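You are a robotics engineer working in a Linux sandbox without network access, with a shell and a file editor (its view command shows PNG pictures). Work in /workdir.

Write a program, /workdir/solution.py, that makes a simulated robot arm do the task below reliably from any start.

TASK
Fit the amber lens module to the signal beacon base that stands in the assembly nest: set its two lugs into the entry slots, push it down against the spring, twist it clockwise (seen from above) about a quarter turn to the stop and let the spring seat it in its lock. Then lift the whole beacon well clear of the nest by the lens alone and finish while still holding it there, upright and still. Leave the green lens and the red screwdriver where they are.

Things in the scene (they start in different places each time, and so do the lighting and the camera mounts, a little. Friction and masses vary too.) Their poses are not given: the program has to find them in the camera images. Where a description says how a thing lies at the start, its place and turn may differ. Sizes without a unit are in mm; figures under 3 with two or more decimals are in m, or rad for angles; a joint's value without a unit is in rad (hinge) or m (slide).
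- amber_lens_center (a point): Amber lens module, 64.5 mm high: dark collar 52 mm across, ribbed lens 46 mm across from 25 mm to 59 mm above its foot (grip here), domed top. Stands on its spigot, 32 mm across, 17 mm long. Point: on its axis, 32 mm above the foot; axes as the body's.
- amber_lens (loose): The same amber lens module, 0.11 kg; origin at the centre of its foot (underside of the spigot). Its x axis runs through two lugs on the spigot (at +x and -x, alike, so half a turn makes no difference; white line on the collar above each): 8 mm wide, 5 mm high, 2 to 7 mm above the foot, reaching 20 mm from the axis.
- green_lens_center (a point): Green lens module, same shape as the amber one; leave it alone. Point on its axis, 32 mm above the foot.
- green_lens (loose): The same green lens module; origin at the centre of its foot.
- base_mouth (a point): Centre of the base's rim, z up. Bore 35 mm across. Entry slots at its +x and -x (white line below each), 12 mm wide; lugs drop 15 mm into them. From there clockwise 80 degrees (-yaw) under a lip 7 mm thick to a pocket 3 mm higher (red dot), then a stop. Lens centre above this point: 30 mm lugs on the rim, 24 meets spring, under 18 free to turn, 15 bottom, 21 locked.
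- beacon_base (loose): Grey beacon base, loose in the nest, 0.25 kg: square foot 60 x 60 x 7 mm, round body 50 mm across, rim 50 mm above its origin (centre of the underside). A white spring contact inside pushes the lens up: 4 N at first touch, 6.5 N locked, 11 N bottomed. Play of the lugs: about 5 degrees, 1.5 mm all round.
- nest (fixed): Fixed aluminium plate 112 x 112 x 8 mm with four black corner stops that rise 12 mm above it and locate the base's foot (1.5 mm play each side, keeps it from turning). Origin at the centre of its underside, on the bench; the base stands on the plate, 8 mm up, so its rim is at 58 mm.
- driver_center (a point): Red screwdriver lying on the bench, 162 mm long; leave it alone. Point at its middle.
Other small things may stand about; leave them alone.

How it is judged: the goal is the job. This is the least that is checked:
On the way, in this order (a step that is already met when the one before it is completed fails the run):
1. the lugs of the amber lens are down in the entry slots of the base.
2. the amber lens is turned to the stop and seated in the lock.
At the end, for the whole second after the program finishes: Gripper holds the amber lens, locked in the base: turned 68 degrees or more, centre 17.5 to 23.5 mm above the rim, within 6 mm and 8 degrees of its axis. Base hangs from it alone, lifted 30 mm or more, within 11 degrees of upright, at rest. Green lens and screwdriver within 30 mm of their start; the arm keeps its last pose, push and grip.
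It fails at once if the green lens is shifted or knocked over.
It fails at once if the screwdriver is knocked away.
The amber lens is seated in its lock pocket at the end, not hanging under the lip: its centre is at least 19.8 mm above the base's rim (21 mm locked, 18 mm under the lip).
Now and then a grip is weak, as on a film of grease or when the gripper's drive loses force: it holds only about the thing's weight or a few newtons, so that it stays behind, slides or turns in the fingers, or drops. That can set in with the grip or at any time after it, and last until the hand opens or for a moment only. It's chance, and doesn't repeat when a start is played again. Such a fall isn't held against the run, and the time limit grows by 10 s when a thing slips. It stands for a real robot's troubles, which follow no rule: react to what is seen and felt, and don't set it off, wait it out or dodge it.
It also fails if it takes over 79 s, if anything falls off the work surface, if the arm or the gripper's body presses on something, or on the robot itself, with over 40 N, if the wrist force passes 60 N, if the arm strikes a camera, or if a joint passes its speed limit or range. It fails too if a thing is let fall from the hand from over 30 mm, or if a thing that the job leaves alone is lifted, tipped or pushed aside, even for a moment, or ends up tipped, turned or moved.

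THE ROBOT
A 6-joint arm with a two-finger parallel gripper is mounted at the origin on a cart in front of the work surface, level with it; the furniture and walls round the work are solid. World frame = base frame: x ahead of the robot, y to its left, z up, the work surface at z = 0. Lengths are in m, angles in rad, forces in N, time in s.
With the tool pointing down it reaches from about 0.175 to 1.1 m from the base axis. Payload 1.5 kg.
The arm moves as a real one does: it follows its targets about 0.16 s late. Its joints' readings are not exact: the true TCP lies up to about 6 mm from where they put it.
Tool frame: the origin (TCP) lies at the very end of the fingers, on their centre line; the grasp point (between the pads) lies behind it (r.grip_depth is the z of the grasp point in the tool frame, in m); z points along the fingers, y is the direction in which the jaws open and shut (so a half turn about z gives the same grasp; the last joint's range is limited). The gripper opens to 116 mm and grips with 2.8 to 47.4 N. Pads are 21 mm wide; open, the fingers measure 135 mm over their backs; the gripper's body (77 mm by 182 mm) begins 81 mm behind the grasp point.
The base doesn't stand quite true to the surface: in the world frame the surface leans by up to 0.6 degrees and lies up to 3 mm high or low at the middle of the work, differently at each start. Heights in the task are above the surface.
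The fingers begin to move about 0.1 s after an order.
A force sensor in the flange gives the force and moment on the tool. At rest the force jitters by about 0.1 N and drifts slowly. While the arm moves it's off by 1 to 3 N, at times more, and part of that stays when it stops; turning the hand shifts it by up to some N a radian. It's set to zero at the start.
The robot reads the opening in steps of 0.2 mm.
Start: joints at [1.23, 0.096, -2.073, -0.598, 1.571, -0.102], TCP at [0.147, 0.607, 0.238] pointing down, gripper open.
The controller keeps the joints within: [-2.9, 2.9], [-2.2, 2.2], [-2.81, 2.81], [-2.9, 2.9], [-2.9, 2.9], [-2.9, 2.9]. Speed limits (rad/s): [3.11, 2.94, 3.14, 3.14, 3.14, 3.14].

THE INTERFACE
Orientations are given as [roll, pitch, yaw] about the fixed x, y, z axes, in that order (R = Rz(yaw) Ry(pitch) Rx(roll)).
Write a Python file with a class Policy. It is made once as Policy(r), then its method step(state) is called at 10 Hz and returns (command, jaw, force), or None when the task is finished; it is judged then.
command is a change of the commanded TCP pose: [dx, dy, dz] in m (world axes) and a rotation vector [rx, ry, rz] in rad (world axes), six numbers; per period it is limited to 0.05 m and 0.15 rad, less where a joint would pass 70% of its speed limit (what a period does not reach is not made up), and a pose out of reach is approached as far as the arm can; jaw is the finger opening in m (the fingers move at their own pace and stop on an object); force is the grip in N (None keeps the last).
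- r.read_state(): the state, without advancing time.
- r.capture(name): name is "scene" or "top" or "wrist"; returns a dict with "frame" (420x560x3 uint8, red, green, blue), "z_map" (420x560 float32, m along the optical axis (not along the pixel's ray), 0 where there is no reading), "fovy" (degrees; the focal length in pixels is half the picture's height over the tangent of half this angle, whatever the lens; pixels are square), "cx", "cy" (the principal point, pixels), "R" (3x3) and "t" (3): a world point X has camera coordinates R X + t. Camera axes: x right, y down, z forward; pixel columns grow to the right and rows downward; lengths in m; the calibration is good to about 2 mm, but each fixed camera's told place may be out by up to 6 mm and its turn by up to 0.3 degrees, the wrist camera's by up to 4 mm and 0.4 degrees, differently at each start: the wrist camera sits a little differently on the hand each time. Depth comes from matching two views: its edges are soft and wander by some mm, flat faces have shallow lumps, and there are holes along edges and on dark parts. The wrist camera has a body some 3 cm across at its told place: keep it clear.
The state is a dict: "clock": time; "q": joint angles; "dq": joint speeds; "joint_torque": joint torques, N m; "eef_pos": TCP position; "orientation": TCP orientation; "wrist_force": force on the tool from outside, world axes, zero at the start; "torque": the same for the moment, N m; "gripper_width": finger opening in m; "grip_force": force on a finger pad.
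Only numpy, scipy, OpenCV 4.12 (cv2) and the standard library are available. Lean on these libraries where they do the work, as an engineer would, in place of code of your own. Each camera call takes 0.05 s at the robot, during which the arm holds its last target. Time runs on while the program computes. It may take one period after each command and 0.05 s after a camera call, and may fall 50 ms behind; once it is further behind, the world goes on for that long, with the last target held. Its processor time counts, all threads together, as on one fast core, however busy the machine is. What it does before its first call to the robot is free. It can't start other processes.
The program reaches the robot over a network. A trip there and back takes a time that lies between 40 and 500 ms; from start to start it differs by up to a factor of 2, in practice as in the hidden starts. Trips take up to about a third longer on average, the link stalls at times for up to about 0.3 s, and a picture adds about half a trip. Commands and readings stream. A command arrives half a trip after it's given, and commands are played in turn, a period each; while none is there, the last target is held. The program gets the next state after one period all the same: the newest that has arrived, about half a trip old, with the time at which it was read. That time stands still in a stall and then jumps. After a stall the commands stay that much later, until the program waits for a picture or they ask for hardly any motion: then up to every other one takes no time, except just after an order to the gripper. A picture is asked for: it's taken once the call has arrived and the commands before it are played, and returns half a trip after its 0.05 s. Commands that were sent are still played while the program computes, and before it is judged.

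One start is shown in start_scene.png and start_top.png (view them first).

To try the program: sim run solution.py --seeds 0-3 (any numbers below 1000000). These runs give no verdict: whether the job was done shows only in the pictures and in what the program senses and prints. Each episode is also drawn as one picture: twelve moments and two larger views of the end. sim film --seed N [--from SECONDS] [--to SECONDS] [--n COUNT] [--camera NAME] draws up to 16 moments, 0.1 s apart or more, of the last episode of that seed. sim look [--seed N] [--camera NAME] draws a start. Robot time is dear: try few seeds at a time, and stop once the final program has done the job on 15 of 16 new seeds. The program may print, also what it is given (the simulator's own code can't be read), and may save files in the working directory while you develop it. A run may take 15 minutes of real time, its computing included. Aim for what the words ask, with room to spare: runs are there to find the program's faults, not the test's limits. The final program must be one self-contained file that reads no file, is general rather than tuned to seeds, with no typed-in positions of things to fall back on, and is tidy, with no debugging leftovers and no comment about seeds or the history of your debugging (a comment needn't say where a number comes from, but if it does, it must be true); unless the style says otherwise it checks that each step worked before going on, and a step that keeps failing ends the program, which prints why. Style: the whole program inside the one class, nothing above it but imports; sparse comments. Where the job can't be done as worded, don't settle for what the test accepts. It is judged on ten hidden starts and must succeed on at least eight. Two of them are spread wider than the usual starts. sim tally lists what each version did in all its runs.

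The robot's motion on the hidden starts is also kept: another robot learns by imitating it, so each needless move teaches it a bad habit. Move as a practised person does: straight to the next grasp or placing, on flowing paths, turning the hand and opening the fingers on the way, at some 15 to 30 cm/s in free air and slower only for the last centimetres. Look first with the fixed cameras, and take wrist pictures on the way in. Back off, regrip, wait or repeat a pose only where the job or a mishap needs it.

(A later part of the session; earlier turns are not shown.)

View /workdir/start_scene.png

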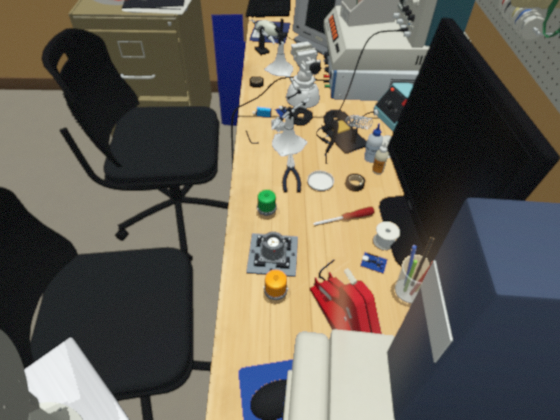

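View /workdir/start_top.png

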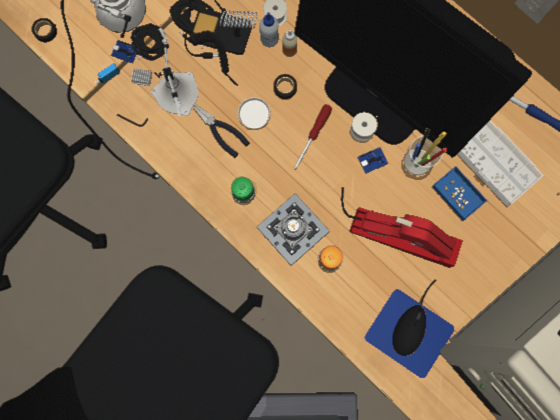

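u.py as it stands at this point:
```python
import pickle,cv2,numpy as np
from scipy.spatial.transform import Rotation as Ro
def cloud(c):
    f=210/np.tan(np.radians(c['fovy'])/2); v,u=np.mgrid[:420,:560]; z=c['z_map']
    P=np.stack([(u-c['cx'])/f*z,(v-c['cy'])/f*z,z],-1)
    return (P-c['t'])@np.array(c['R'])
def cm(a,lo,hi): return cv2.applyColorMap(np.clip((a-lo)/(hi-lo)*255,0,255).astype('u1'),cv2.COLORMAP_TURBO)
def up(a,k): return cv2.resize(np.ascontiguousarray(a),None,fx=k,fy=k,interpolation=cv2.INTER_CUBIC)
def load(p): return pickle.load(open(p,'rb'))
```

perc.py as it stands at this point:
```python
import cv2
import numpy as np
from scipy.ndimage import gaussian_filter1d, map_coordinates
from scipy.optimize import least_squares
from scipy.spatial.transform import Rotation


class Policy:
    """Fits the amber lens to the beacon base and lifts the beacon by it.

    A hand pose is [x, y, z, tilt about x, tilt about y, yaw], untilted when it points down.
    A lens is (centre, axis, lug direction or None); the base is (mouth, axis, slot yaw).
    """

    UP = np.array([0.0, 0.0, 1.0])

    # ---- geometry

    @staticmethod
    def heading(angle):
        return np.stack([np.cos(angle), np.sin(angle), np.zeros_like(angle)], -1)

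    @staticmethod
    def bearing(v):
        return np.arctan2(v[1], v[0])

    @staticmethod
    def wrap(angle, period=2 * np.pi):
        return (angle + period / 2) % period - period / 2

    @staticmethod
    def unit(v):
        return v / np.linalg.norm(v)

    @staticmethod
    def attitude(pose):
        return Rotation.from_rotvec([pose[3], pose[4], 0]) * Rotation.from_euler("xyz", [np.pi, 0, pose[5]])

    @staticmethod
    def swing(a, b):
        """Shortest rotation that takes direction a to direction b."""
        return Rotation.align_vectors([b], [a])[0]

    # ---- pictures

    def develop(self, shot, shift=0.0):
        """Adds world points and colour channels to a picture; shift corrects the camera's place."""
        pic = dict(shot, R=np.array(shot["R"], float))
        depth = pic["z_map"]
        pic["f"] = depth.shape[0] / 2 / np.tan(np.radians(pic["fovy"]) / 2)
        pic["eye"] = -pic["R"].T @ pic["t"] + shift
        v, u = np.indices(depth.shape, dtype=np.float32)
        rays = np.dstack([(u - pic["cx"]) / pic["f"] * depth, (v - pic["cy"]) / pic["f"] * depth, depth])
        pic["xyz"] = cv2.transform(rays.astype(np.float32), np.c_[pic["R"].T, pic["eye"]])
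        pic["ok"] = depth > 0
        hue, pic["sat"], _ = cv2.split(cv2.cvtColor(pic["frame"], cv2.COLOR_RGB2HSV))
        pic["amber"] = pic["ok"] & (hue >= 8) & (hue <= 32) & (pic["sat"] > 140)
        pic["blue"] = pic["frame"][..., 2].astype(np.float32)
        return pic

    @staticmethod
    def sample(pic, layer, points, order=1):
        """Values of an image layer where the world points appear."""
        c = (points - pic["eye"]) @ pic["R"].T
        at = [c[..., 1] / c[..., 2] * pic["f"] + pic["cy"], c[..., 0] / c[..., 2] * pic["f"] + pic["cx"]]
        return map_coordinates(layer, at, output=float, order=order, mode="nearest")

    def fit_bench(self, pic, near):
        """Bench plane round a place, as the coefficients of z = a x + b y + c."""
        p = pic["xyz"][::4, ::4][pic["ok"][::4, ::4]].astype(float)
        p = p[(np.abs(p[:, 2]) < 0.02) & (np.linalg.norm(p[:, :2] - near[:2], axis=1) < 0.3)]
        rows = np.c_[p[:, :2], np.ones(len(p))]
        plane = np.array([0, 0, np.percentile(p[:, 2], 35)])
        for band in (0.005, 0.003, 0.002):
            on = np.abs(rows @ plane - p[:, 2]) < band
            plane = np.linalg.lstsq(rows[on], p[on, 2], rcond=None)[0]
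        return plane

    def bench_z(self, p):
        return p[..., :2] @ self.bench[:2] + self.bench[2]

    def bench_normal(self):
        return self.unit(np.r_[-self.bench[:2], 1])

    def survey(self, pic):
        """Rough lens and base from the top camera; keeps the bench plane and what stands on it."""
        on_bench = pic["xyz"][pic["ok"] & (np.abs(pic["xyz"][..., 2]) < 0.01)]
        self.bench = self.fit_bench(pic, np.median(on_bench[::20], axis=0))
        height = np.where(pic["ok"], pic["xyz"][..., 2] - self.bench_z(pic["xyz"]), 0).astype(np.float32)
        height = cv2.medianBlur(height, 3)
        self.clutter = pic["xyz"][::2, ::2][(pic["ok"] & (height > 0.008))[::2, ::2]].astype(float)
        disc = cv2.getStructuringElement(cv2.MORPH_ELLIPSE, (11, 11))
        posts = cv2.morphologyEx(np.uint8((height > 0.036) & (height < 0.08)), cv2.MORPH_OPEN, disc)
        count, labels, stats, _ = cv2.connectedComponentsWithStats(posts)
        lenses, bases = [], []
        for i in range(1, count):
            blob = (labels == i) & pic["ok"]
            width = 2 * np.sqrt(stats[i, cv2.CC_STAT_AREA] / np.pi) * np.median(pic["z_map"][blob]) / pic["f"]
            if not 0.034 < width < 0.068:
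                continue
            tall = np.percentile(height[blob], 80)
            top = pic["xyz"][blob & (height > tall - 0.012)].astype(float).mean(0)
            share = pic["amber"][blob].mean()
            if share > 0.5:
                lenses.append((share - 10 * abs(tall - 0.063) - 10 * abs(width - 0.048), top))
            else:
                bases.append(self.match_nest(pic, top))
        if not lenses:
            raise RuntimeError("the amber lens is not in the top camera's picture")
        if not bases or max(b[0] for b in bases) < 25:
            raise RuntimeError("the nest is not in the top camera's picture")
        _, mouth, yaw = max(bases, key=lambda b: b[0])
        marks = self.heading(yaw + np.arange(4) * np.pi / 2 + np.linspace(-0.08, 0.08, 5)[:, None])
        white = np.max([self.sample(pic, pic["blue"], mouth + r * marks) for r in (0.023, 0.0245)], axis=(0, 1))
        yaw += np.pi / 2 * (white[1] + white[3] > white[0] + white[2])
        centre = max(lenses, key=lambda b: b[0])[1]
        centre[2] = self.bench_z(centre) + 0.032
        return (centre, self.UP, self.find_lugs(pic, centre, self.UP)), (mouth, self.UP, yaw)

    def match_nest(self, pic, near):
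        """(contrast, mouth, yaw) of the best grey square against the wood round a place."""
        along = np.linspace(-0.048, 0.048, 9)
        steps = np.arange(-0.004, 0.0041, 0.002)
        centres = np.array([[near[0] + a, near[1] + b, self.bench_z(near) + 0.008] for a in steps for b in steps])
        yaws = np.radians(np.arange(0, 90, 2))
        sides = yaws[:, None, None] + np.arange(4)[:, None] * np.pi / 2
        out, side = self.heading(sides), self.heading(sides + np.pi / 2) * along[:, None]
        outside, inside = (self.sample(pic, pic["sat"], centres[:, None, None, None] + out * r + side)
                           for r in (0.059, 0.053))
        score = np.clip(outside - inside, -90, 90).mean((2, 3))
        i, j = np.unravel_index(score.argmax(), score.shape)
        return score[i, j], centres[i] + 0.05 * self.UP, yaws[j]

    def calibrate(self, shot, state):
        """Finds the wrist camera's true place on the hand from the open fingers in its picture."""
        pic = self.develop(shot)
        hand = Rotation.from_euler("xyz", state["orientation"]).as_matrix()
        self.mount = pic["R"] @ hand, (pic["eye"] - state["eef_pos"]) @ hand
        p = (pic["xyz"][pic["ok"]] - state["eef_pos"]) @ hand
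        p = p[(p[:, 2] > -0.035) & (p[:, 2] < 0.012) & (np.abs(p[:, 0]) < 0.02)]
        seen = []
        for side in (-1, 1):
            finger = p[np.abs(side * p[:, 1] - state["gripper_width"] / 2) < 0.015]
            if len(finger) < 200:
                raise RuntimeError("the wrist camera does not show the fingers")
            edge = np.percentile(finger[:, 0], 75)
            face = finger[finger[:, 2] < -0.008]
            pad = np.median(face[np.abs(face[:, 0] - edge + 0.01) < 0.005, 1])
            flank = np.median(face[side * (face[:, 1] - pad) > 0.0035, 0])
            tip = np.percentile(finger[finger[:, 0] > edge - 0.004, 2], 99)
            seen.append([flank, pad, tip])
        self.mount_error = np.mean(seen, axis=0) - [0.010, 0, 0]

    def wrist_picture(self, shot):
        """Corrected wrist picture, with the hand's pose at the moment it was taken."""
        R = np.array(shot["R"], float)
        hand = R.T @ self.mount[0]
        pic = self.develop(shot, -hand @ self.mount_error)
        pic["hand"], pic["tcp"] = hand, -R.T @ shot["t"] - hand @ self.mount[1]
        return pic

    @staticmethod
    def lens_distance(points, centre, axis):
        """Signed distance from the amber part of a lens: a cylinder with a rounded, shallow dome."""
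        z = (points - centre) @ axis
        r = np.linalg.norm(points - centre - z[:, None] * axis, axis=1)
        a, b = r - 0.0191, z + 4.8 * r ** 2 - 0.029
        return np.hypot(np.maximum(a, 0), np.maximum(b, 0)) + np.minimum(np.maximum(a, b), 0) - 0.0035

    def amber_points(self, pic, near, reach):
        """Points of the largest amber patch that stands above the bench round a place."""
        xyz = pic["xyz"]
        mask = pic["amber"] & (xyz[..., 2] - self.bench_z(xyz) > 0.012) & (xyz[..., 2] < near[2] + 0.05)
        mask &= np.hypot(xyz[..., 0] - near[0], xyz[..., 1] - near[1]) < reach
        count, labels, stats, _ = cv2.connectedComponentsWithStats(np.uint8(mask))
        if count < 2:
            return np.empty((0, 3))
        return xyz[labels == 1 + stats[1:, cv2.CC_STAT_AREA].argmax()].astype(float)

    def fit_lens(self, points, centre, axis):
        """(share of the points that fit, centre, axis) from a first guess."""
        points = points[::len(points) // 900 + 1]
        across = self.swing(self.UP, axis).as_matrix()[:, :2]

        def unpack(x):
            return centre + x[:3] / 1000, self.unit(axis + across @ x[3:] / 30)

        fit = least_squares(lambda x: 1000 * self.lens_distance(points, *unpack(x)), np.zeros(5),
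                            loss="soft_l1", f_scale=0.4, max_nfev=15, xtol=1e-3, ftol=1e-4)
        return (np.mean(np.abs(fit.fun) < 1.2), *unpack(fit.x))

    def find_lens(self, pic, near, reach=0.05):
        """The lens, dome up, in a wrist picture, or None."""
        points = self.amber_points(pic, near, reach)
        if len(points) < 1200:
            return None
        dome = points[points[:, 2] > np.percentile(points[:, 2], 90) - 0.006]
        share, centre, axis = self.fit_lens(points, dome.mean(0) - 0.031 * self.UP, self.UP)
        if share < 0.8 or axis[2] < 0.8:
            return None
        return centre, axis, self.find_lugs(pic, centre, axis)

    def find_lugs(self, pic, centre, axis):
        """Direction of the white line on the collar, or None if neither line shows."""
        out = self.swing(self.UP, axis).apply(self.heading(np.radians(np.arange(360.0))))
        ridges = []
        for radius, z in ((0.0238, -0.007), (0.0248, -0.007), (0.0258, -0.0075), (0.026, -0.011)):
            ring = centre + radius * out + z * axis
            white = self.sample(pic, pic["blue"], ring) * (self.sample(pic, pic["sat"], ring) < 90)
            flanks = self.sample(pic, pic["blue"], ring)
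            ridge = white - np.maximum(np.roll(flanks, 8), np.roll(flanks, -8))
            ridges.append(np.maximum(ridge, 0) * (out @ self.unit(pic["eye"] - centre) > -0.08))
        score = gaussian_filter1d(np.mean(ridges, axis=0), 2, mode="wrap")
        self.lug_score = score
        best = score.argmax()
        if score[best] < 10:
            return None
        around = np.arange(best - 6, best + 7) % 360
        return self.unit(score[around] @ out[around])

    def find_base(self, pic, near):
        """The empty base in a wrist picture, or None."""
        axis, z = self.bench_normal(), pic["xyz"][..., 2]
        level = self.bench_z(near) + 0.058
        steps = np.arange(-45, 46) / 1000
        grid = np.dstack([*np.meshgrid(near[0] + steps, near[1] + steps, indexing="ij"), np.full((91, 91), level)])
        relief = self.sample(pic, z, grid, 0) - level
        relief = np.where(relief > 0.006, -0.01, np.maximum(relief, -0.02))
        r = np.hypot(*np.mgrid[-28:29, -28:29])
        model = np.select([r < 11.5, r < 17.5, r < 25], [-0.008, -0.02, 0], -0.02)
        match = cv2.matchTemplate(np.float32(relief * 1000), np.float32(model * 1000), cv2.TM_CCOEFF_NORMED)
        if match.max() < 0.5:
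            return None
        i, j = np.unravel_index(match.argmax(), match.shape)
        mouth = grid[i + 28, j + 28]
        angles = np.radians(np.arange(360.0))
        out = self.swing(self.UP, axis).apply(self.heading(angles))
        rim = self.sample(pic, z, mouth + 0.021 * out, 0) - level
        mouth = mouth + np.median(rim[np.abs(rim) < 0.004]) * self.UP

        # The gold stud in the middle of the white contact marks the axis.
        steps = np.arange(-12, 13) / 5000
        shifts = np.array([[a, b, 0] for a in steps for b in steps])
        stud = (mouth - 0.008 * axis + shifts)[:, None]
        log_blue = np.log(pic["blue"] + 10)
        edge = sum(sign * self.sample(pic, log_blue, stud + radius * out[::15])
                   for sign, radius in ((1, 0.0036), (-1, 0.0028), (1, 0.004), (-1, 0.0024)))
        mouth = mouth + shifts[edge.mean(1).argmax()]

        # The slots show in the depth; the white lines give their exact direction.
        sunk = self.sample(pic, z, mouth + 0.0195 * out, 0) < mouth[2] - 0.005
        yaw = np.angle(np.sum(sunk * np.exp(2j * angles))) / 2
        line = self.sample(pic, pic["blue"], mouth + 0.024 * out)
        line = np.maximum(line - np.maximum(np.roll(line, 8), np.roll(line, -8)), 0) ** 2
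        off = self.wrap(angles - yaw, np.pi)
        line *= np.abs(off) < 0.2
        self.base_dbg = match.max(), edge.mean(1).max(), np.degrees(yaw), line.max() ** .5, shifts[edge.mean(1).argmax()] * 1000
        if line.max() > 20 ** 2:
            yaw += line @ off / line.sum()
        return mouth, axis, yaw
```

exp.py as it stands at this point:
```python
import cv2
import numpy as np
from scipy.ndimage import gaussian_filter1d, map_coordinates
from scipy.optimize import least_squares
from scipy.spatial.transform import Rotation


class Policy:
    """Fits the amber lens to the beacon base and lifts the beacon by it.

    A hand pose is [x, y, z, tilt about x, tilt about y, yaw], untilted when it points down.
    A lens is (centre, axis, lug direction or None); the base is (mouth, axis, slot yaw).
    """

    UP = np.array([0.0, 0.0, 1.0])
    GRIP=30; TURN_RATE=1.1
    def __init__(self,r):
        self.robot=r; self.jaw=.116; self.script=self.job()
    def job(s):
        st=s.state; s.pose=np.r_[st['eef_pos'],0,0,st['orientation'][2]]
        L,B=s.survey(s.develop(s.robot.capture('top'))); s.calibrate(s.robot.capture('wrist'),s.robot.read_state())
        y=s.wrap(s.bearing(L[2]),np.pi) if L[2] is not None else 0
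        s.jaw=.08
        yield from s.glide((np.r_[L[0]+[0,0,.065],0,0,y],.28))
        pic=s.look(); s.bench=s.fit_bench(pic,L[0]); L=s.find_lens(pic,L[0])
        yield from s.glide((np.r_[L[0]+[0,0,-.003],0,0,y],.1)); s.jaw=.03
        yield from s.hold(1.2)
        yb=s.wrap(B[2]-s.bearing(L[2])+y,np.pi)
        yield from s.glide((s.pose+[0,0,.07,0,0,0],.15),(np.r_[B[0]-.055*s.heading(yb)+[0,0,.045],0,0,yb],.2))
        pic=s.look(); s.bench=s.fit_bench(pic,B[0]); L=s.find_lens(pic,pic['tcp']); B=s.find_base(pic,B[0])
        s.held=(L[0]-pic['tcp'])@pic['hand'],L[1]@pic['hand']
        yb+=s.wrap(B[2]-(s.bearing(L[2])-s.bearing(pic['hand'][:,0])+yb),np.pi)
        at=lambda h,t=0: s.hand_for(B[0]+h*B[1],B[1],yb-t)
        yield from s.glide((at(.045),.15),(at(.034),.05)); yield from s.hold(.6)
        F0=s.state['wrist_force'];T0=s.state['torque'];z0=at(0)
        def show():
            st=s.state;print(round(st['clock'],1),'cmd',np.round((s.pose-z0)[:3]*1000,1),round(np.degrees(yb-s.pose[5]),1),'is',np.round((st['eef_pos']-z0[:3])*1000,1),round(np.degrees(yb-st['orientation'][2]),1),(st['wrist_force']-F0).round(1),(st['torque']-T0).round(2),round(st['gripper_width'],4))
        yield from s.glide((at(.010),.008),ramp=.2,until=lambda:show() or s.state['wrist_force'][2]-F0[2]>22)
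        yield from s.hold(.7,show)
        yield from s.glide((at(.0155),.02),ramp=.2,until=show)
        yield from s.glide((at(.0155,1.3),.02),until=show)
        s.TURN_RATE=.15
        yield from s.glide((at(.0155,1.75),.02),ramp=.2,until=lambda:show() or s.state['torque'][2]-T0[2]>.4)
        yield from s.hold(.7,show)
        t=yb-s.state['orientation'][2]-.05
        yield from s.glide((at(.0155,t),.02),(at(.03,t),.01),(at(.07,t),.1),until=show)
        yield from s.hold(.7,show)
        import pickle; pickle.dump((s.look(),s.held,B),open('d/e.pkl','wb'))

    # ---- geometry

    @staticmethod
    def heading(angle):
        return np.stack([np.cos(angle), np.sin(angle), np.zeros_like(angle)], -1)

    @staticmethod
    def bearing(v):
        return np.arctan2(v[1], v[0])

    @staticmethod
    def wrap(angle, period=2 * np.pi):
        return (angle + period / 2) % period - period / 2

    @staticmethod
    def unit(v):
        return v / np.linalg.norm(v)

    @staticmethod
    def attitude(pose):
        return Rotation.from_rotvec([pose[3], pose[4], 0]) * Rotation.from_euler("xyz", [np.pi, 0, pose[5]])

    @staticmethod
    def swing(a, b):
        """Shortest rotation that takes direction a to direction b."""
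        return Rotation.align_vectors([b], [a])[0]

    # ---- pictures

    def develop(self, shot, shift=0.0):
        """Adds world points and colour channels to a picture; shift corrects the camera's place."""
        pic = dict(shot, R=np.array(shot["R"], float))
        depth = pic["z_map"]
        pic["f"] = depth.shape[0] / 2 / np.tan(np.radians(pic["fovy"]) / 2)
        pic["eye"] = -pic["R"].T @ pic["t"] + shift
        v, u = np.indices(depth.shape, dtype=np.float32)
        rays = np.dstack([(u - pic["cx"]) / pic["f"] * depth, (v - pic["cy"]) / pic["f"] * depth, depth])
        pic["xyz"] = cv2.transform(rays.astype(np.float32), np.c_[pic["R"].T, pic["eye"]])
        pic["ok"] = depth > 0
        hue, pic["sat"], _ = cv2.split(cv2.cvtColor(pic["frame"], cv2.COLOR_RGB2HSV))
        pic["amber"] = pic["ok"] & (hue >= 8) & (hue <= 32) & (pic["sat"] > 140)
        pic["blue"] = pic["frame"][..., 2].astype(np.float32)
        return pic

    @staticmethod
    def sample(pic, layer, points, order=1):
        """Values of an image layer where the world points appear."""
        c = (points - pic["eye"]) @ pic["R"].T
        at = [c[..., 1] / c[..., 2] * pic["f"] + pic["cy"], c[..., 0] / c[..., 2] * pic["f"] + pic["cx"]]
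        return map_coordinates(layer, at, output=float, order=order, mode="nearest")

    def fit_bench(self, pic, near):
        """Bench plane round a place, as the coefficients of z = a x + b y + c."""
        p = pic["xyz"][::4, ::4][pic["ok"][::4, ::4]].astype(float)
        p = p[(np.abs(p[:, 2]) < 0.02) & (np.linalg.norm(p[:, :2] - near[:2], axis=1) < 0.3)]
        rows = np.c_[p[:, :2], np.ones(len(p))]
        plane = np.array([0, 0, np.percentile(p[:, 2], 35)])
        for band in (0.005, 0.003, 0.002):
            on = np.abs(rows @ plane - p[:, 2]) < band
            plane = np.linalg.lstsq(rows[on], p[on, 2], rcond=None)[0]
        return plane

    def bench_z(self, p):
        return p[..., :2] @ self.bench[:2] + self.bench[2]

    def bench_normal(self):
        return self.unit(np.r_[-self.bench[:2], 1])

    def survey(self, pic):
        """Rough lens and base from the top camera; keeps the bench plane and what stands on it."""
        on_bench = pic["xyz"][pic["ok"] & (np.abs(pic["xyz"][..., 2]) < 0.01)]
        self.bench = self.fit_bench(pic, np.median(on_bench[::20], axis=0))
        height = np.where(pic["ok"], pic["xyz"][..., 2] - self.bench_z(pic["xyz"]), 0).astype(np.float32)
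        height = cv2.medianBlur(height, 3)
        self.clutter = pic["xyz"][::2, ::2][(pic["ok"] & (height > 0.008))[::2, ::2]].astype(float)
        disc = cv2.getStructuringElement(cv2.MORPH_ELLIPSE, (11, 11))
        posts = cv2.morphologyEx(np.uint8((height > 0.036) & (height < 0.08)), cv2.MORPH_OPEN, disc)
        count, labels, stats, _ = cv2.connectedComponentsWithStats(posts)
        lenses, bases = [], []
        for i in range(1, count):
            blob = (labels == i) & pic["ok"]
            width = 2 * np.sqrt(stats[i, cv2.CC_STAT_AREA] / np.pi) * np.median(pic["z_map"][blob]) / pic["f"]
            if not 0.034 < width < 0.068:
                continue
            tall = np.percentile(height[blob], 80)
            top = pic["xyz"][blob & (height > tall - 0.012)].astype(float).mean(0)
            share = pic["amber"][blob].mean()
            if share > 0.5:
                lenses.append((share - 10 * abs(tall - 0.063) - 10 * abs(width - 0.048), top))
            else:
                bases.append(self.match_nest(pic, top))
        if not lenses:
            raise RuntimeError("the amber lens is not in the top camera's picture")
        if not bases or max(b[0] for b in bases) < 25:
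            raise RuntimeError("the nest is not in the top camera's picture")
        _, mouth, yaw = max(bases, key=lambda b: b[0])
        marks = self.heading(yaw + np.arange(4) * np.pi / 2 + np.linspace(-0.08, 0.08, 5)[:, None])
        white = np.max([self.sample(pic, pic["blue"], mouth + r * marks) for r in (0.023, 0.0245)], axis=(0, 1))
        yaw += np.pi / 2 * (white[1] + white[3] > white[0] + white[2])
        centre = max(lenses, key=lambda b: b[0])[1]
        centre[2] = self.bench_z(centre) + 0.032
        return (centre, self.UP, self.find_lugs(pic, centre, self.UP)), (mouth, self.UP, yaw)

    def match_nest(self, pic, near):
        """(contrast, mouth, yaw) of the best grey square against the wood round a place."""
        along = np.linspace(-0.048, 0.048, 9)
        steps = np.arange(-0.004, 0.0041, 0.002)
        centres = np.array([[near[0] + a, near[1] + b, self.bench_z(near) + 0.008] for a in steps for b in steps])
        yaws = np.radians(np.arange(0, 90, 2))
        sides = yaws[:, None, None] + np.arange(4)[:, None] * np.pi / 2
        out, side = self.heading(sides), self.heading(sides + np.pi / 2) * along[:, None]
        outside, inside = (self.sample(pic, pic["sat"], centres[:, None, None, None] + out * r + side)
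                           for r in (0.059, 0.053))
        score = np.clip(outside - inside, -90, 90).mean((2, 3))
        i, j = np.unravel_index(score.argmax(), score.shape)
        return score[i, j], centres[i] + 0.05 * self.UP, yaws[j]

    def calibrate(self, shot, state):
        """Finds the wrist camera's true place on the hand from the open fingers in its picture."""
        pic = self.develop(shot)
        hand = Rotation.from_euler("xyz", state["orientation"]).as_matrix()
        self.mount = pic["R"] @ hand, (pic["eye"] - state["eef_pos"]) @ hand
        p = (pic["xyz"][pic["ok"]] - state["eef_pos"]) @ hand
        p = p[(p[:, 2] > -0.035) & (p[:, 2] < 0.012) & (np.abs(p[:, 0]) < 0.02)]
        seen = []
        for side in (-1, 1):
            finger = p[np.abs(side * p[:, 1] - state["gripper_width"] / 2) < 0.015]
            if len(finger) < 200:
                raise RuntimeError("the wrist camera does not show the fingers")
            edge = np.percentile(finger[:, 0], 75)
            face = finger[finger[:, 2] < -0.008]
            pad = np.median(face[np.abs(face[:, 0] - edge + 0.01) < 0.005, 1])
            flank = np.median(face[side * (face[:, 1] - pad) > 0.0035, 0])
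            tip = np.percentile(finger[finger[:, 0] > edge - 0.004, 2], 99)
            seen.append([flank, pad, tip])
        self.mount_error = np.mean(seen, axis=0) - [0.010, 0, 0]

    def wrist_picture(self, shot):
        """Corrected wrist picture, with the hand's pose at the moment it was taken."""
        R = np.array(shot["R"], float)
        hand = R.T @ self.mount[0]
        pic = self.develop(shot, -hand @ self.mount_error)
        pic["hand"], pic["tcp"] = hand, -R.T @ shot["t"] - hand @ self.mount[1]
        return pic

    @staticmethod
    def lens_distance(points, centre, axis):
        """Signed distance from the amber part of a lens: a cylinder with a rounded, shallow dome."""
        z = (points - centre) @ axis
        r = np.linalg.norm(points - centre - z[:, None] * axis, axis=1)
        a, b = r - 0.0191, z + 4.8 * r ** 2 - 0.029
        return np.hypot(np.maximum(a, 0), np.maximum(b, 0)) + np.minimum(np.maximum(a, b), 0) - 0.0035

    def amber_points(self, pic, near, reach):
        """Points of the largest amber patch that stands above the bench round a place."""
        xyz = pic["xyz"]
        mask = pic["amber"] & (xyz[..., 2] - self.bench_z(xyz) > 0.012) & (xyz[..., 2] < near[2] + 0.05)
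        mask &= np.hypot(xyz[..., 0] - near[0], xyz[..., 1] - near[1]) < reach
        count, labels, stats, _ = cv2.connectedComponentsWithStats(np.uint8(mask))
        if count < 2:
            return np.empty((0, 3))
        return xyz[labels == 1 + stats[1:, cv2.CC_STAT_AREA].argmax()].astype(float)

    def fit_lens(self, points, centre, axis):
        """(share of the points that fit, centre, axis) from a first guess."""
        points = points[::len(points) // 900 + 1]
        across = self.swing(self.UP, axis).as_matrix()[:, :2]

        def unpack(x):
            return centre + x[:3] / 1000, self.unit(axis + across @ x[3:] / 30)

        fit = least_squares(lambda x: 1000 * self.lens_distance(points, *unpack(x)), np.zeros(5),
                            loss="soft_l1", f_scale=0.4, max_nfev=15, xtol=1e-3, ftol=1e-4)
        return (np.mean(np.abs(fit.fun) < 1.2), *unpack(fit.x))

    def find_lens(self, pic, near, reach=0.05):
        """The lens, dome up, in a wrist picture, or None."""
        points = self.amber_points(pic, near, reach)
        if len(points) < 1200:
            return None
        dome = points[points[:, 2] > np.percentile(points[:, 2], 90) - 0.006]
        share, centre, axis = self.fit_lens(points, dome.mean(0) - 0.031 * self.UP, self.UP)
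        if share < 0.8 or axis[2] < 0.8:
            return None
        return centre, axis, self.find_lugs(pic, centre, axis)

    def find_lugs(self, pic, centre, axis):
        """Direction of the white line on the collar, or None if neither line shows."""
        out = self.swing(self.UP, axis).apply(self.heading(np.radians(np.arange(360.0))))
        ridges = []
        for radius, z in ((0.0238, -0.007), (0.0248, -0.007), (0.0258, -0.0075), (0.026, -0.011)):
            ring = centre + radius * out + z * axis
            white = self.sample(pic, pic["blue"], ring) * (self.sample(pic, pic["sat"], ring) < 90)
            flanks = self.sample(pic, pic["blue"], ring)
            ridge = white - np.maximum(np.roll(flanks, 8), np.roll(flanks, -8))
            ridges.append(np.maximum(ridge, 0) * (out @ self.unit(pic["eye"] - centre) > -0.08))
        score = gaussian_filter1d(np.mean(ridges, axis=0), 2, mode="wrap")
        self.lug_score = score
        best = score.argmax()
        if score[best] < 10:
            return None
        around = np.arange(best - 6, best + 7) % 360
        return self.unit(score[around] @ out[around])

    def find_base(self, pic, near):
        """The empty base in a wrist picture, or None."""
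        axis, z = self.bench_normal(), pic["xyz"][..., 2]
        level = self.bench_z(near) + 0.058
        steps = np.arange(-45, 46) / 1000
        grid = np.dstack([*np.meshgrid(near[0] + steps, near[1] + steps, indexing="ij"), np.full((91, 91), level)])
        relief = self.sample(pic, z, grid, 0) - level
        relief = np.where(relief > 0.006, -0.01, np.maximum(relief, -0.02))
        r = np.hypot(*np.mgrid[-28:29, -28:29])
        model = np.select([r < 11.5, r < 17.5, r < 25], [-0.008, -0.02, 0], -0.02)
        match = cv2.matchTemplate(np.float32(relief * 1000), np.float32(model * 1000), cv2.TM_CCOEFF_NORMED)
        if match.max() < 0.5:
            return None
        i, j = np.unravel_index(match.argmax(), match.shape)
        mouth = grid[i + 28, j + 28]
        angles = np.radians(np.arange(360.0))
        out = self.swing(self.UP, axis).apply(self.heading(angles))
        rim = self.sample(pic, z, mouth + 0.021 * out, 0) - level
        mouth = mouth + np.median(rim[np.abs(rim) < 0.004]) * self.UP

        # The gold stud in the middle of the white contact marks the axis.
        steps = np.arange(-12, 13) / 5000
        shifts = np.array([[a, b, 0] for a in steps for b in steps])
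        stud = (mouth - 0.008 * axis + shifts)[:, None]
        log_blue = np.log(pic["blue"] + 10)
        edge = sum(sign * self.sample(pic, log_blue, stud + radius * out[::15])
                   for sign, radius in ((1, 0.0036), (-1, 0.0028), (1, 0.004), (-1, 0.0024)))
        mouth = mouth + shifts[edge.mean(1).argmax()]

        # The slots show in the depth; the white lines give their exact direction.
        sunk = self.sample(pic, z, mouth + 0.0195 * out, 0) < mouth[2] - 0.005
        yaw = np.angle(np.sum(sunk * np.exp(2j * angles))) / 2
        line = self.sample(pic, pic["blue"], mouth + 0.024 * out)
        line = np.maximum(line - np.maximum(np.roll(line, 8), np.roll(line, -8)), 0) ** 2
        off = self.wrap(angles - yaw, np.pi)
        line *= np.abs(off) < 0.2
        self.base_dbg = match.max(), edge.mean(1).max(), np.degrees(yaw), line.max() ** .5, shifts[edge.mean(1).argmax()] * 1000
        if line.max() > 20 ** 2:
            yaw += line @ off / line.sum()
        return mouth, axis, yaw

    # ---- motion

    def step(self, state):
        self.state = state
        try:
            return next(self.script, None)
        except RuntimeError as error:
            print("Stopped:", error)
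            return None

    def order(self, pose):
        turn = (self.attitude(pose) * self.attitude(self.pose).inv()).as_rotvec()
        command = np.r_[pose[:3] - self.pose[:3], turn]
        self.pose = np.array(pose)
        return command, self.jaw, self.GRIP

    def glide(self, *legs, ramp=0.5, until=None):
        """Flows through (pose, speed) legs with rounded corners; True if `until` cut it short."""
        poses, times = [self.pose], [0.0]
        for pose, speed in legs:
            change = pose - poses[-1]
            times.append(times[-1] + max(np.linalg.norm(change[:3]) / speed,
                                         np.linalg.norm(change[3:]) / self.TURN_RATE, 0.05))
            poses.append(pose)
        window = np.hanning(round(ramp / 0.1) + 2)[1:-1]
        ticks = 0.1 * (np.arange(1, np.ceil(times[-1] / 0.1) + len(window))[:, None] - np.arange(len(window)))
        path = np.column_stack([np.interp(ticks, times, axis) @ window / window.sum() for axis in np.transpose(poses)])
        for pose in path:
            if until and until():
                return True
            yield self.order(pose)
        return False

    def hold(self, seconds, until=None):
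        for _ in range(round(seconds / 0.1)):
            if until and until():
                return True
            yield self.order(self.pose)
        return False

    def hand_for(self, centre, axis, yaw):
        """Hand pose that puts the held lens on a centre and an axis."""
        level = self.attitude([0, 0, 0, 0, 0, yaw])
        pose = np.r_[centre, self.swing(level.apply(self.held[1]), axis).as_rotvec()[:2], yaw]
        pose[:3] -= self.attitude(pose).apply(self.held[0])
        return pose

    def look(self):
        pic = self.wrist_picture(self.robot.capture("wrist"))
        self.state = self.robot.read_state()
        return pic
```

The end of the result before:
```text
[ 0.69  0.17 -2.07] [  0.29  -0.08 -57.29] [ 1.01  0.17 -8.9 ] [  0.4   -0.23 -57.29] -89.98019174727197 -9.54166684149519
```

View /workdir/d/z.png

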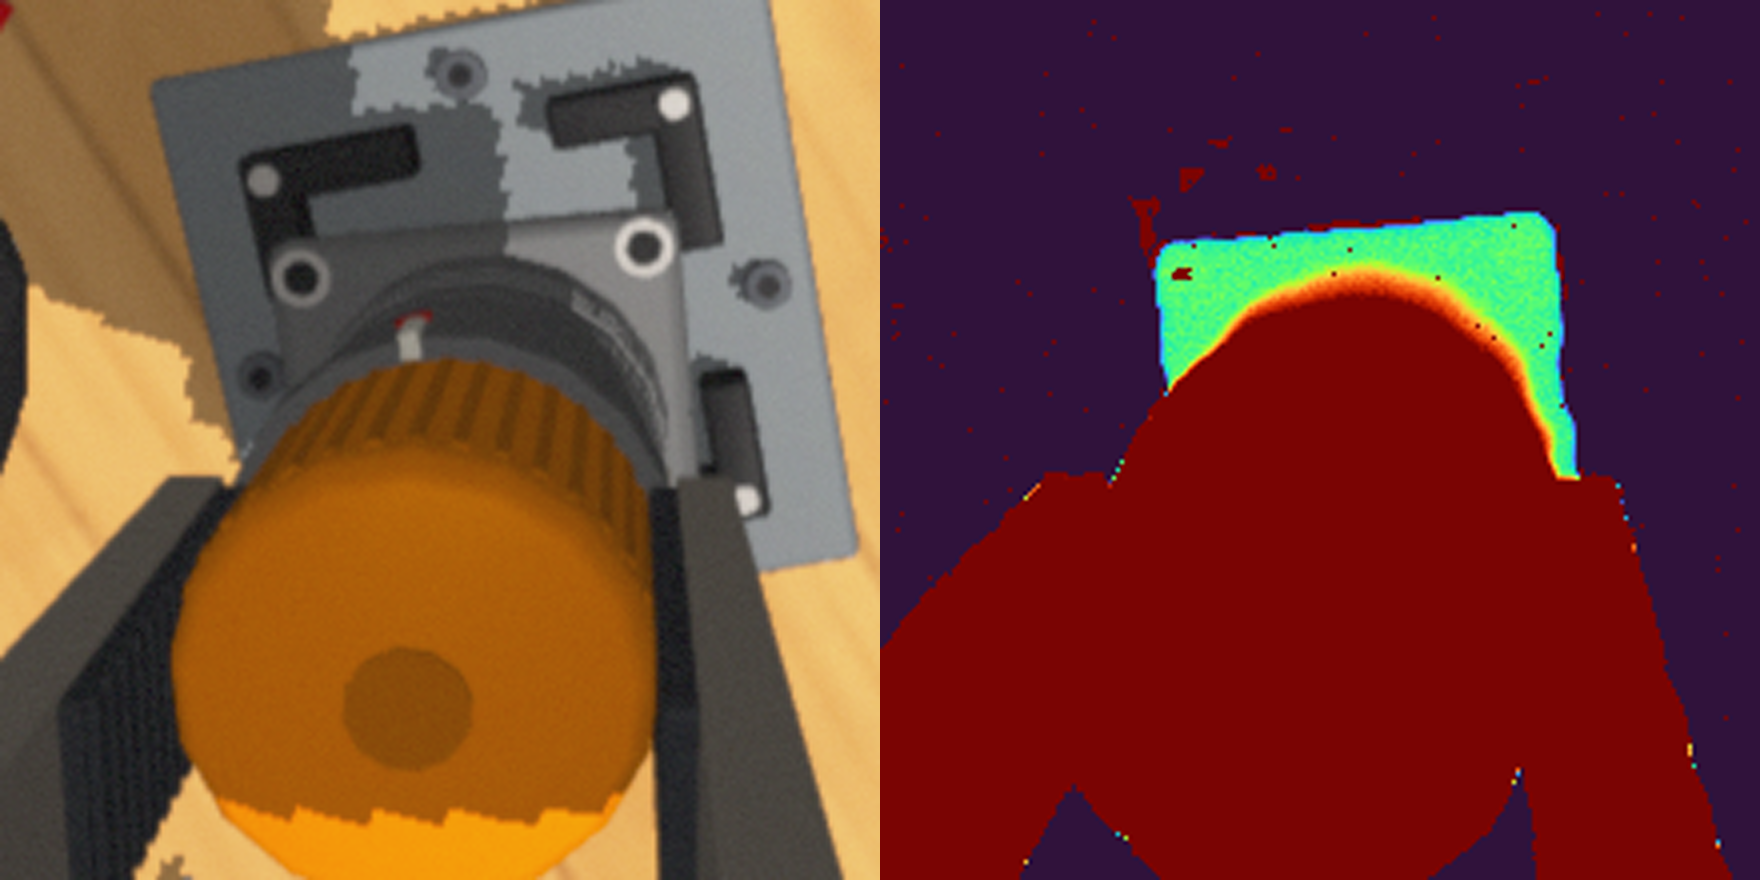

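```bash
cd /workdir; cat > main.txt <<'E'
    GRIP = 40.0
    JAW_OPEN, JAW_SHUT = 0.078, 0.034
    TURN_RATE = 1.1
    # Lens centre and axis in the hand for a good grip: fingertips 3 mm above the collar.
    SEAT = (np.array([0, 0, -0.004]), np.array([0, 0, -1.0]))
    # Heights of the lens centre above the base's rim.
    H_VIEW, H_POISE, H_IN_SLOTS, H_BOTTOM, H_LOCKED, H_LIFTED = 0.05, 0.035, 0.029, 0.015, 0.021, 0.075
    TURN_TO_STOP = np.radians(86)

    def __init__(self, r):
        self.robot = r
        self.jaw = 0.116
        self.bias = np.zeros(3)
        self.locked = False
        self.script = self.job()

    # ---- the job

    def job(self):
        """Each step returns None when it has worked, or else what went wrong."""
        self.pose = np.r_[self.state["eef_pos"], 0, 0, self.state["orientation"][2]]
        lens, self.base = self.survey(self.develop(self.robot.capture("top")))
        self.calibrate(self.robot.capture("wrist"), self.robot.read_state())
        self.home = self.last_seen = lens[0]
        self.jaw = self.JAW_OPEN
        yield from self.hover(lens)
        for _ in range(6):
            lens = yield from self.locate()
            trouble = ((yield from self.grasp(lens)) or (yield from self.insert())
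                       or (yield from self.lock()) or (yield from self.lift()))
            if not trouble:
                print("Done: the beacon is locked and hangs from the lens.")
                return
            print("Taking a new grip:", trouble)
            self.jaw = self.JAW_OPEN
            yield from self.hold(1.2, lambda: self.state["gripper_width"] > self.JAW_OPEN - 0.012)
        raise RuntimeError(f"{trouble}, after six grips")

    def hover(self, lens):
        self.held = self.SEAT
        goal = self.hand_for(lens[0] + 0.065 * self.UP, self.UP, self.plan_grasp(lens))
        yield from self.glide(*self.route(goal, 0.02, 0.28))

    def locate(self):
        pic = self.look()
        self.bench = self.fit_bench(pic, self.last_seen)
        lens = self.find_lens(pic, self.last_seen)
        if lens is None:
            raise RuntimeError("the amber lens is lost")
        return lens
        yield

    def grasp(self, lens):
        centre, axis, lugs = lens
        self.last_seen, self.held = centre, self.SEAT
        self.turned = self.turn_in_base(lens)
        goal = self.hand_for(centre, axis if axis[2] < 0.998 else self.UP, self.plan_grasp(lens))
        self.lug_yaw = None if lugs is None else self.bearing(lugs) - goal[5]
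        above = goal.copy()
        above[:3] += axis * np.clip(self.pose[2] - goal[2], 0, 0.04)
        near = goal + (above - goal) * 0.3
        yield from self.glide((above, 0.15), (near, 0.15), (goal, 0.06), ramp=0.3)
        self.jaw = self.JAW_SHUT
        yield from self.hold(1.5, lambda: self.state["grip_force"] > 0.8 * self.GRIP)
        if not 0.043 < self.state["gripper_width"] < 0.049:
            return "the fingers did not close on the lens"
        if self.feeble():
            return "the grip is weak"

    def insert(self):
        if self.turned is not None:
            return None
        mouth, axis, slots = self.base
        yaw = self.plan_insertion(self.pose[5], self.lug_yaw, self.pose)[1]
        for _ in range(4):
            view = self.view_pose(yaw)
            if (yield from self.glide(*self.route(view, 0.05, 0.22), until=self.dropped)):
                return self.lost()
            pic = self.look()
            self.bench = self.fit_bench(pic, mouth)
            lens, base = self.lens_in_hand(pic), self.find_base(pic, mouth)
            if lens is None:
                return self.lost()
            if base is None:
                raise RuntimeError("the wrist camera does not show the base")
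            self.base = mouth, axis, slots = base
            if self.lug_yaw is None or lens[2] is None:
                return (yield from self.put_back("the white line on the lens is hidden"))
            yaw = self.pose[5] + self.wrap(slots - self.lug_yaw - self.pose[5], np.pi)
            if abs(yaw - self.pose[5]) > 0.5:
                yaw = self.plan_insertion(self.pose[5], self.lug_yaw, self.pose)[1]
                continue
            if (yield from self.enter(yaw)):
                self.turned = 0.0
                return None
            if self.dropped():
                return self.lost()
            print("The lugs did not enter the slots; looking again.")
        raise RuntimeError("the lugs do not go into the entry slots")

    def enter(self, yaw):
        """Lowers the lugs into the slots; True once they are in."""
        self.bias = np.zeros(3)
        rise = self.pose.copy()
        rise[2] = max(rise[2], self.on_axis(0.044, yaw)[2])
        if (yield from self.glide((rise, 0.15), (self.on_axis(0.046, yaw), 0.15),
                                  (self.on_axis(self.H_POISE, yaw), 0.05), ramp=0.3, until=self.dropped)):
            return False
        yield from self.settle()
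        self.zero = self.state["wrist_force"][2]
        yield from self.creep(self.on_axis(0.024, yaw), 0.009,
                              lambda: self.push() > 7 or self.lens_height() < self.H_IN_SLOTS)
        if self.push() > 7:
            yield self.order(self.on_axis(0.04, yaw))
            return False
        return not self.dropped()

    def lock(self):
        if self.locked:
            return None
        yaw = self.pose[5]
        if self.turned or self.lens_height() < 0.0255:
            self.zero = self.state["wrist_force"][2]
        yield from self.glide((self.on_axis(self.H_BOTTOM, yaw), 0.025), ramp=0.3)
        yield from self.hold(0.4, lambda: self.push() > 12)
        if self.push() < 11:
            yield from self.creep(self.on_axis(self.H_BOTTOM - 0.006, yaw), 0.006, lambda: self.push() > 12)
            if self.push() < 11:
                return "the lens did not go down against the spring"
        height = self.lens_height() + 0.0005
        if height > 0.018:
            return "the lens is stuck above the groove"

        twist_zero = self.state["torque"][2]

        def resists(limit):
            return lambda: self.state["torque"][2] - twist_zero > limit

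        stop = yaw + self.turned - self.TURN_TO_STOP
        if not (yield from self.glide((self.on_axis(height, min(yaw, stop + 0.07)), 0.02), ramp=0.3, until=resists(0.5))):
            yield from self.creep(self.on_axis(height, stop - 0.3), 0.006, resists(0.25))
        reached, felt = self.state["orientation"][2], resists(0.25)()
        reached = self.pose[5] + self.wrap(reached - self.pose[5])
        if not felt:
            return "the stop was not felt"
        yield self.order(self.on_axis(height, max(self.pose[5], min(reached + 0.06, self.pose[5] + 0.14))))
        yield self.order(self.on_axis(height, min(reached + 0.06, self.pose[5] + 0.14)))
        if reached > stop + 0.15:
            return "the lens jammed short of the stop"
        self.locked = True

    def lift(self):
        mouth, axis, _ = self.base
        yaw, start = self.pose[5], self.pose.copy()
        clear = start + np.r_[0.02 * axis, 0, 0, 0]
        top = self.hand_for(start[:3] + self.attitude(start).apply(self.held[0]) + 0.06 * axis, axis, yaw)
        if (yield from self.glide((clear, 0.035), (top, 0.12), ramp=0.3, until=self.dropped)):
            return self.lost()
        yield from self.hold(0.2)
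        first = self.lens_in_hand(self.look())
        depth = self.held[0][2]
        pic = self.look()
        lens = self.lens_in_hand(pic)
        if first is None or lens is None:
            return self.lost()
        standoff = self.height_over_foot(pic, lens) - 0.043
        if not abs(standoff - self.H_LOCKED) < 0.0012:
            self.locked = False
            return (yield from self.lower("the lens is not seated in its lock"))
        if self.held[0][2] - depth > 0.0004 or self.held[0][2] > 0.008 or lens[1][2] < 0.995 or self.feeble():
            return (yield from self.lower("the beacon slides in the fingers"))

    def lower(self, trouble):
        yaw = self.pose[5]
        yield from self.glide((self.on_axis(0.038, yaw), 0.1), ramp=0.3, until=self.dropped)
        self.zero = self.state["wrist_force"][2]
        yield from self.creep(self.on_axis(self.H_LOCKED, yaw), 0.015, lambda: self.push() > 8 or self.dropped())
        self.last_seen = self.base[0] + self.H_LOCKED * self.UP
        return trouble

    def put_back(self, trouble):
        spot = self.hand_for(self.home, self.UP, self.pose[5])
        yield from self.glide(*self.route(spot + [0, 0, 0.012, 0, 0, 0], 0.05, 0.2), (spot, 0.03), until=self.dropped)
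        self.last_seen = self.home
        return trouble

    def lost(self):
        self.last_seen = self.state["eef_pos"]
        return "the lens has left the fingers"

    # ---- what is felt

    def dropped(self):
        return self.state["gripper_width"] < 0.042

    def feeble(self):
        return self.state["grip_force"] < 0.5 * self.GRIP

    def push(self):
        return self.state["wrist_force"][2] - self.zero

    def lens_height(self):
        """Height of the held lens's centre above the rim, by the arm's readings."""
        hand = Rotation.from_euler("xyz", self.state["orientation"])
        return (self.state["eef_pos"] + hand.apply(self.held[0]) - self.base[0]) @ self.base[1]

    # ---- planning

    def turn_in_base(self, lens):
        """How far a lens that sits in the base is turned from the slots; None for a lens elsewhere."""
        offset = lens[0] - self.base[0]
        if self.locked and lens[0][2] - self.bench_z(lens[0]) > 0.06:
            return self.TURN_TO_STOP
        self.locked = False
        if np.linalg.norm(offset[:2]) > 0.008 or offset[2] > 0.027:
            return None
        if lens[2] is None:
            return 0.0
        return self.wrap(self.base[2] - self.bearing(lens[2]) - 0.7, np.pi) + 0.7

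    def wrist_allows(self, place, *yaws):
        return all(abs(self.bearing(place) - 0.1 - yaw) < 2.7 for yaw in yaws)

    def crowding(self, pose, opening):
        """Penalty for fingers, gripper body or wrist camera coming near the things on the bench."""
        p = self.clutter[np.linalg.norm(self.clutter[:, :2] - pose[:2], axis=1) < 0.25]
        for own, radius in ((self.home, 0.04), (self.base[0], 0.04)):
            p = p[np.linalg.norm(p[:, :2] - own[:2], axis=1) > radius]
        p = self.attitude(pose).inv().apply(p - pose[:3])
        boxes = (([0, 0, -0.14], [0.012, opening / 2 + 0.014, 0.14]), ([0, 0, -0.28], [0.04, 0.092, 0.2]),
                 ([0.065, 0.018, -0.28], [0.025, 0.025, 0.12]))
        gap = min(np.linalg.norm(np.maximum(np.abs(p - c) - half, 0), axis=1).min(initial=1) for c, half in boxes)
        return 10 * max(0, 1 - gap / 0.025) ** 2

    def plan_insertion(self, yaw, lug_yaw, start):
        """(cost, hand yaw) for entering the slots, coming from `start` with the hand at `yaw`."""
        mouth, _, slots = self.base
        options = []
        for half_turns in (-1, 0, 1):
            entry = self.wrap(slots - (lug_yaw or 0), np.pi) + half_turns * np.pi
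            if self.wrist_allows(mouth, entry, entry - 1.85):
                blind = max(0, abs(self.wrap(self.bearing(mouth - start[:3]) - entry)) - 1.2)
                sweep = max(self.crowding(np.r_[mouth + 0.011 * self.UP, 0, 0, entry - a], 0.046) for a in (0, 0.8, 1.6))
                options.append((abs(entry - yaw) + blind + sweep, entry))
        return min(options)

    def plan_grasp(self, lens):
        """Hand yaw that shows a white line to the wrist camera, keeps clear and needs little turning."""
        centre, _, lugs = lens
        turned = self.turn_in_base(lens)
        rate = 0.3 if np.linalg.norm(self.pose[:3] - centre) > 0.2 else 1.5
        line = self.pose[5] + np.pi / 2 if lugs is None else self.bearing(lugs)
        options = []
        for yaw in self.pose[5] + 0.2 * np.arange(-20, 21):
            lug_yaw = self.wrap(line - yaw, np.pi)
            to_go = 0 if turned is None else self.TURN_TO_STOP + 0.35 - turned
            if not self.wrist_allows(centre, yaw, yaw - to_go) or (turned is None and abs(lug_yaw) > 0.85):
                continue
            pose = np.r_[centre - 0.004 * self.UP, 0, 0, yaw]
            cost = rate * abs(yaw - self.pose[5]) + self.crowding(pose, self.JAW_OPEN)
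            if turned is None:
                cost += self.plan_insertion(yaw, lug_yaw, pose)[0] + 3 * max(0, abs(lug_yaw) - 0.55)
            options.append((cost, yaw))
        return min(options)[1]

    def view_pose(self, yaw):
        """Just short of the base, where the wrist camera sees it past the held lens."""
        mouth = self.base[0]
        ahead = yaw + np.clip(self.wrap(self.bearing(mouth - self.pose[:3]) - yaw), -1.2, 1.2)
        if np.linalg.norm(mouth[:2] - self.pose[:2]) < 0.02:
            ahead = yaw
        return self.hand_for(mouth - 0.056 * self.heading(ahead) + self.H_VIEW * self.UP, self.UP, yaw)

    def route(self, goal, below, speed):
        """Legs to a goal that keep a load reaching `below` under the fingertips over the clutter."""
        start, way = self.pose, goal[:2] - self.pose[:2]
        p = self.clutter[np.linalg.norm(self.clutter[:, :2] - self.home[:2], axis=1) > 0.04]
        along = np.clip((p[:, :2] - start[:2]) @ way / (way @ way + 1e-9), 0, 1)
        beside = np.linalg.norm(p[:, :2] - start[:2] - along[:, None] * way, axis=1) < 0.042
        level = p[beside, 2].max(initial=0) + below
        first, last = start.copy(), goal.copy()
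        first[2] = max(start[2], level, min(start[2] + 0.055, goal[2]))
        last[2] = max(goal[2], level)
        return [(first, 0.15), (last, speed), (goal, 0.15)]

    def on_axis(self, height, yaw):
        """Hand pose that has the lens on the base's axis, its centre at a height above the rim."""
        return self.hand_for(self.base[0] + height * self.base[1] - self.bias, self.base[1], yaw)
E
cat >> see.txt <<'E'

    def lens_in_hand(self, pic):
        """The held lens, or None; notes how it sits in the fingers."""
        lens = self.find_lens(pic, pic["tcp"], 0.04)
        if lens is None or np.linalg.norm(lens[0] - pic["tcp"]) > 0.032:
            return None
        self.held = (lens[0] - pic["tcp"]) @ pic["hand"], lens[1] @ pic["hand"]
        if lens[2] is not None:
            self.lug_yaw = -self.bearing(lens[2] @ pic["hand"])
        return lens

    def height_over_foot(self, pic, lens):
        """Height of the lens centre over the top of a base's foot hanging under it; nan if there is none."""
        p = pic["xyz"][pic["ok"]] - lens[0]
        down = -p @ lens[1]
        radius = np.linalg.norm(p + down[:, None] * lens[1], axis=1)
        foot = down[(radius > 0.028) & (radius < 0.039) & (np.abs(down - 0.063) < 0.006)]
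        return np.median(foot) if len(foot) > 100 else np.nan
E
python3 - <<'E'
s=open('/workdir/see.txt').read()
s=s.replace("- [0.010, 0, 0]","- [0.010, 0, 0.0018]")
s=s.replace("""        rim = self.sample(pic, z, mouth + 0.021 * out, 0) - level
        mouth = mouth + np.median(rim[np.abs(rim) < 0.004]) * self.UP
""","")
s=s.replace("match.max() < 0.5","match.max() < 0.6")
s=s.replace("        self.lug_score = score\n","")
s='\n'.join(l for l in s.split('\n') if 'base_dbg' not in l)
open('/workdir/see.txt','w').write(s)
s=open('/workdir/mot.txt').read()
s=s.replace("        self.state = state\n","        self.fresh = state[\"clock\"] > self.clock\n        self.state, self.clock = state, state[\"clock\"]\n")
s=s.replace("    def hold(",'''    def creep(self, goal, speed, until):
        """Feels its way to a pose, and waits whenever the readings stall."""
        change = goal - self.pose
        count = int(max(np.linalg.norm(change[:3]) / speed, np.linalg.norm(change[3:]) / 0.2) / 0.1) + 1
        for pose in np.linspace(self.pose, goal, count + 1)[1:]:
            if (yield from self.hold(0.5, lambda: self.fresh)) and until():
                return
            yield self.order(pose)
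        yield from self.hold(0.5, until)

    def settle(self):
        """Lets the arm arrive and notes how far it stays off its target."""
        yield from self.hold(1.2, lambda: np.abs(self.state["dq"]).max() < 0.02
                             and np.linalg.norm(self.state["eef_pos"] - self.pose[:3]) < 0.003)
        self.bias = np.clip(self.state["eef_pos"] - self.pose[:3], -0.002, 0.002)

    def hold(''')
s=s.replace("0.05))\n","0.01))\n")
open('/workdir/mot.txt','w').write(s)
s=open('/workdir/main.txt').read()
s=s.replace("        self.jaw = 0.116\n","        self.jaw = 0.116\n        self.clock = -1.0\n")
open('/workdir/main.txt','w').write(s)
E
cat head.txt main.txt mot.txt see.txt > solution.py
cat > harness.txt <<'E'

import pickle, os
_P = Policy
class _R:
    def __init__(s, r, o): s.r = r; s.o = o
    def read_state(s): return s.r.read_state()
    def capture(s, n):
        c = s.r.capture(n); s.o.pics.append((n, s.o.state['clock'], c)); return c
class Policy(_P):
    def __init__(s, r):
        s.pics = []; s.log = []; s.tag = None
        super().__init__(_R(r, s))
    def where(s):
        g = s.script; n = []
        while g is not None and hasattr(g, 'gi_code'): n.append(g.gi_code.co_name); g = g.gi_yieldfrom
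        return '/'.join(n[1:])
    def height_over_foot(s, pic, lens):
        v = super().height_over_foot(pic, lens); print('  standoff %.2f' % (v * 1000 - 43), 'tilt %.1f' % np.degrees(np.arccos(lens[1][2])), 'up %.0f' % ((lens[0][2]-s.base[0][2])*1000-21)); return v
    def lens_in_hand(s, pic):
        l = super().lens_in_hand(pic); print('  %.1f held' % s.state['clock'], l and (s.held[0] * 1000).round(1), np.degrees(s.held[1][:2]).round(1), l and l[2] is not None and round(np.degrees(s.lug_yaw))); return l
    def step(s, st):
        if s.tag is None: s.tag = '%05d' % (abs(hash(tuple(st['q']))) % 100000); print('tag', s.tag)
        o = super().step(st)
        try: h = s.lens_height(); lat = st['eef_pos'] + Rotation.from_euler('xyz', st['orientation']).apply(s.held[0]) - s.base[0] - h * s.base[1]
        except Exception: h = 0; lat = np.zeros(3)
        s.log.append((s.where(), st, s.pose.copy(), h, lat, s.jaw))
        if o is None:
            F = [l[1]['grip_force'] for l in s.log if l[0].split('/')[0] in ('insert', 'lock', 'lift')]
            print('  min grip', F and round(min(F), 1))
            pickle.dump((s.pics, s.log), open('d/r%s.pkl' % s.tag, 'wb'))
        return o
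E
cat > show.py <<'E'
from u import *
import sys
pics,log=load(f'd/r{sys.argv[1]}.pkl');a=float(sys.argv[2]) if len(sys.argv)>2 else 0;b=float(sys.argv[3]) if len(sys.argv)>3 else 99
for w,st,p,h,lat,j in log:
  if a<=st['clock']<=b: print('%.2f %-20s'%(st['clock'],w),'cmd %.0f %.0f %.1f y%.1f'%(*p[:3]*1000,np.degrees(p[5])),'| z%.1f y%.1f h%.1f lat %.1f %.1f'%(st['eef_pos'][2]*1000,np.degrees(st['orientation'][2]),h*1000,*lat[:2]*1000),'| F %.1f %.1f %.1f T %.2f %.2f %.2f'%(*st['wrist_force'],*st['torque']),'w%.1f g%.0f'%(st['gripper_width']*1000,st['grip_force']))
E
cat solution.py harness.txt > dev.py; sim run dev.py --seeds 0-2
```

```text
seed 0: ran (17.0 s, 0.06 s of it while the program computed)
  peaks (forces smoothed over 0.04 s; joint_speed as a share of its limit): {'wrist_N': 34.71, 'joint_speed': 0.35}
  printed:
    tag 85673
      7.2 held [-0.3 -0.1 -2. ] [-0.1  1. ] 13
      15.2 held [-0.2 -0.2 -2. ] [0.1 1.1] 13
      15.6 held [-0.3 -0.1 -2. ] [0.5 0.6] 13
      standoff 21.06 tilt 1.4 up 55
    Done: the beacon is locked and hangs from the lens.
      min grip 39.9
seed 1: ran (18.81 s, 0.12 s of it while the program computed)
  peaks (forces smoothed over 0.04 s; joint_speed as a share of its limit): {'wrist_N': 40.39, 'joint_speed': 0.35}
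  printed:
    tag 50729
      8.0 held [-0.1  0.3 -1.9] [0.4 0.1] -32
      17.0 held [-0.1  0.3 -1.8] [0.2 0.4] -32
      17.4 held [-0.1  0.4 -1.8] [0.1 0. ] -31
      standoff 21.15 tilt 0.2 up 54
    Done: the beacon is locked and hangs from the lens.
      min grip 40.0
seed 2: ran (16.57 s, 0.05 s of it while the program computed)
  peaks (forces smoothed over 0.04 s; joint_speed as a share of its limit): {'wrist_N': 48.74, 'joint_speed': 0.36}
  printed:
    tag 22123
      8.0 held [-0.3  0.2 -1.4] [-0.1 -0. ] -15
    Taking a new grip: the lens jammed short of the stop
    Stopped: the amber lens is lost
      min grip 39.9
seed 0 drawn, picture: /workdir/pics/film_12_0.png
seed 1 drawn, picture: /workdir/pics/film_12_1.png
seed 2 drawn, picture: /workdir/pics/film_12_2.png
3 run
```

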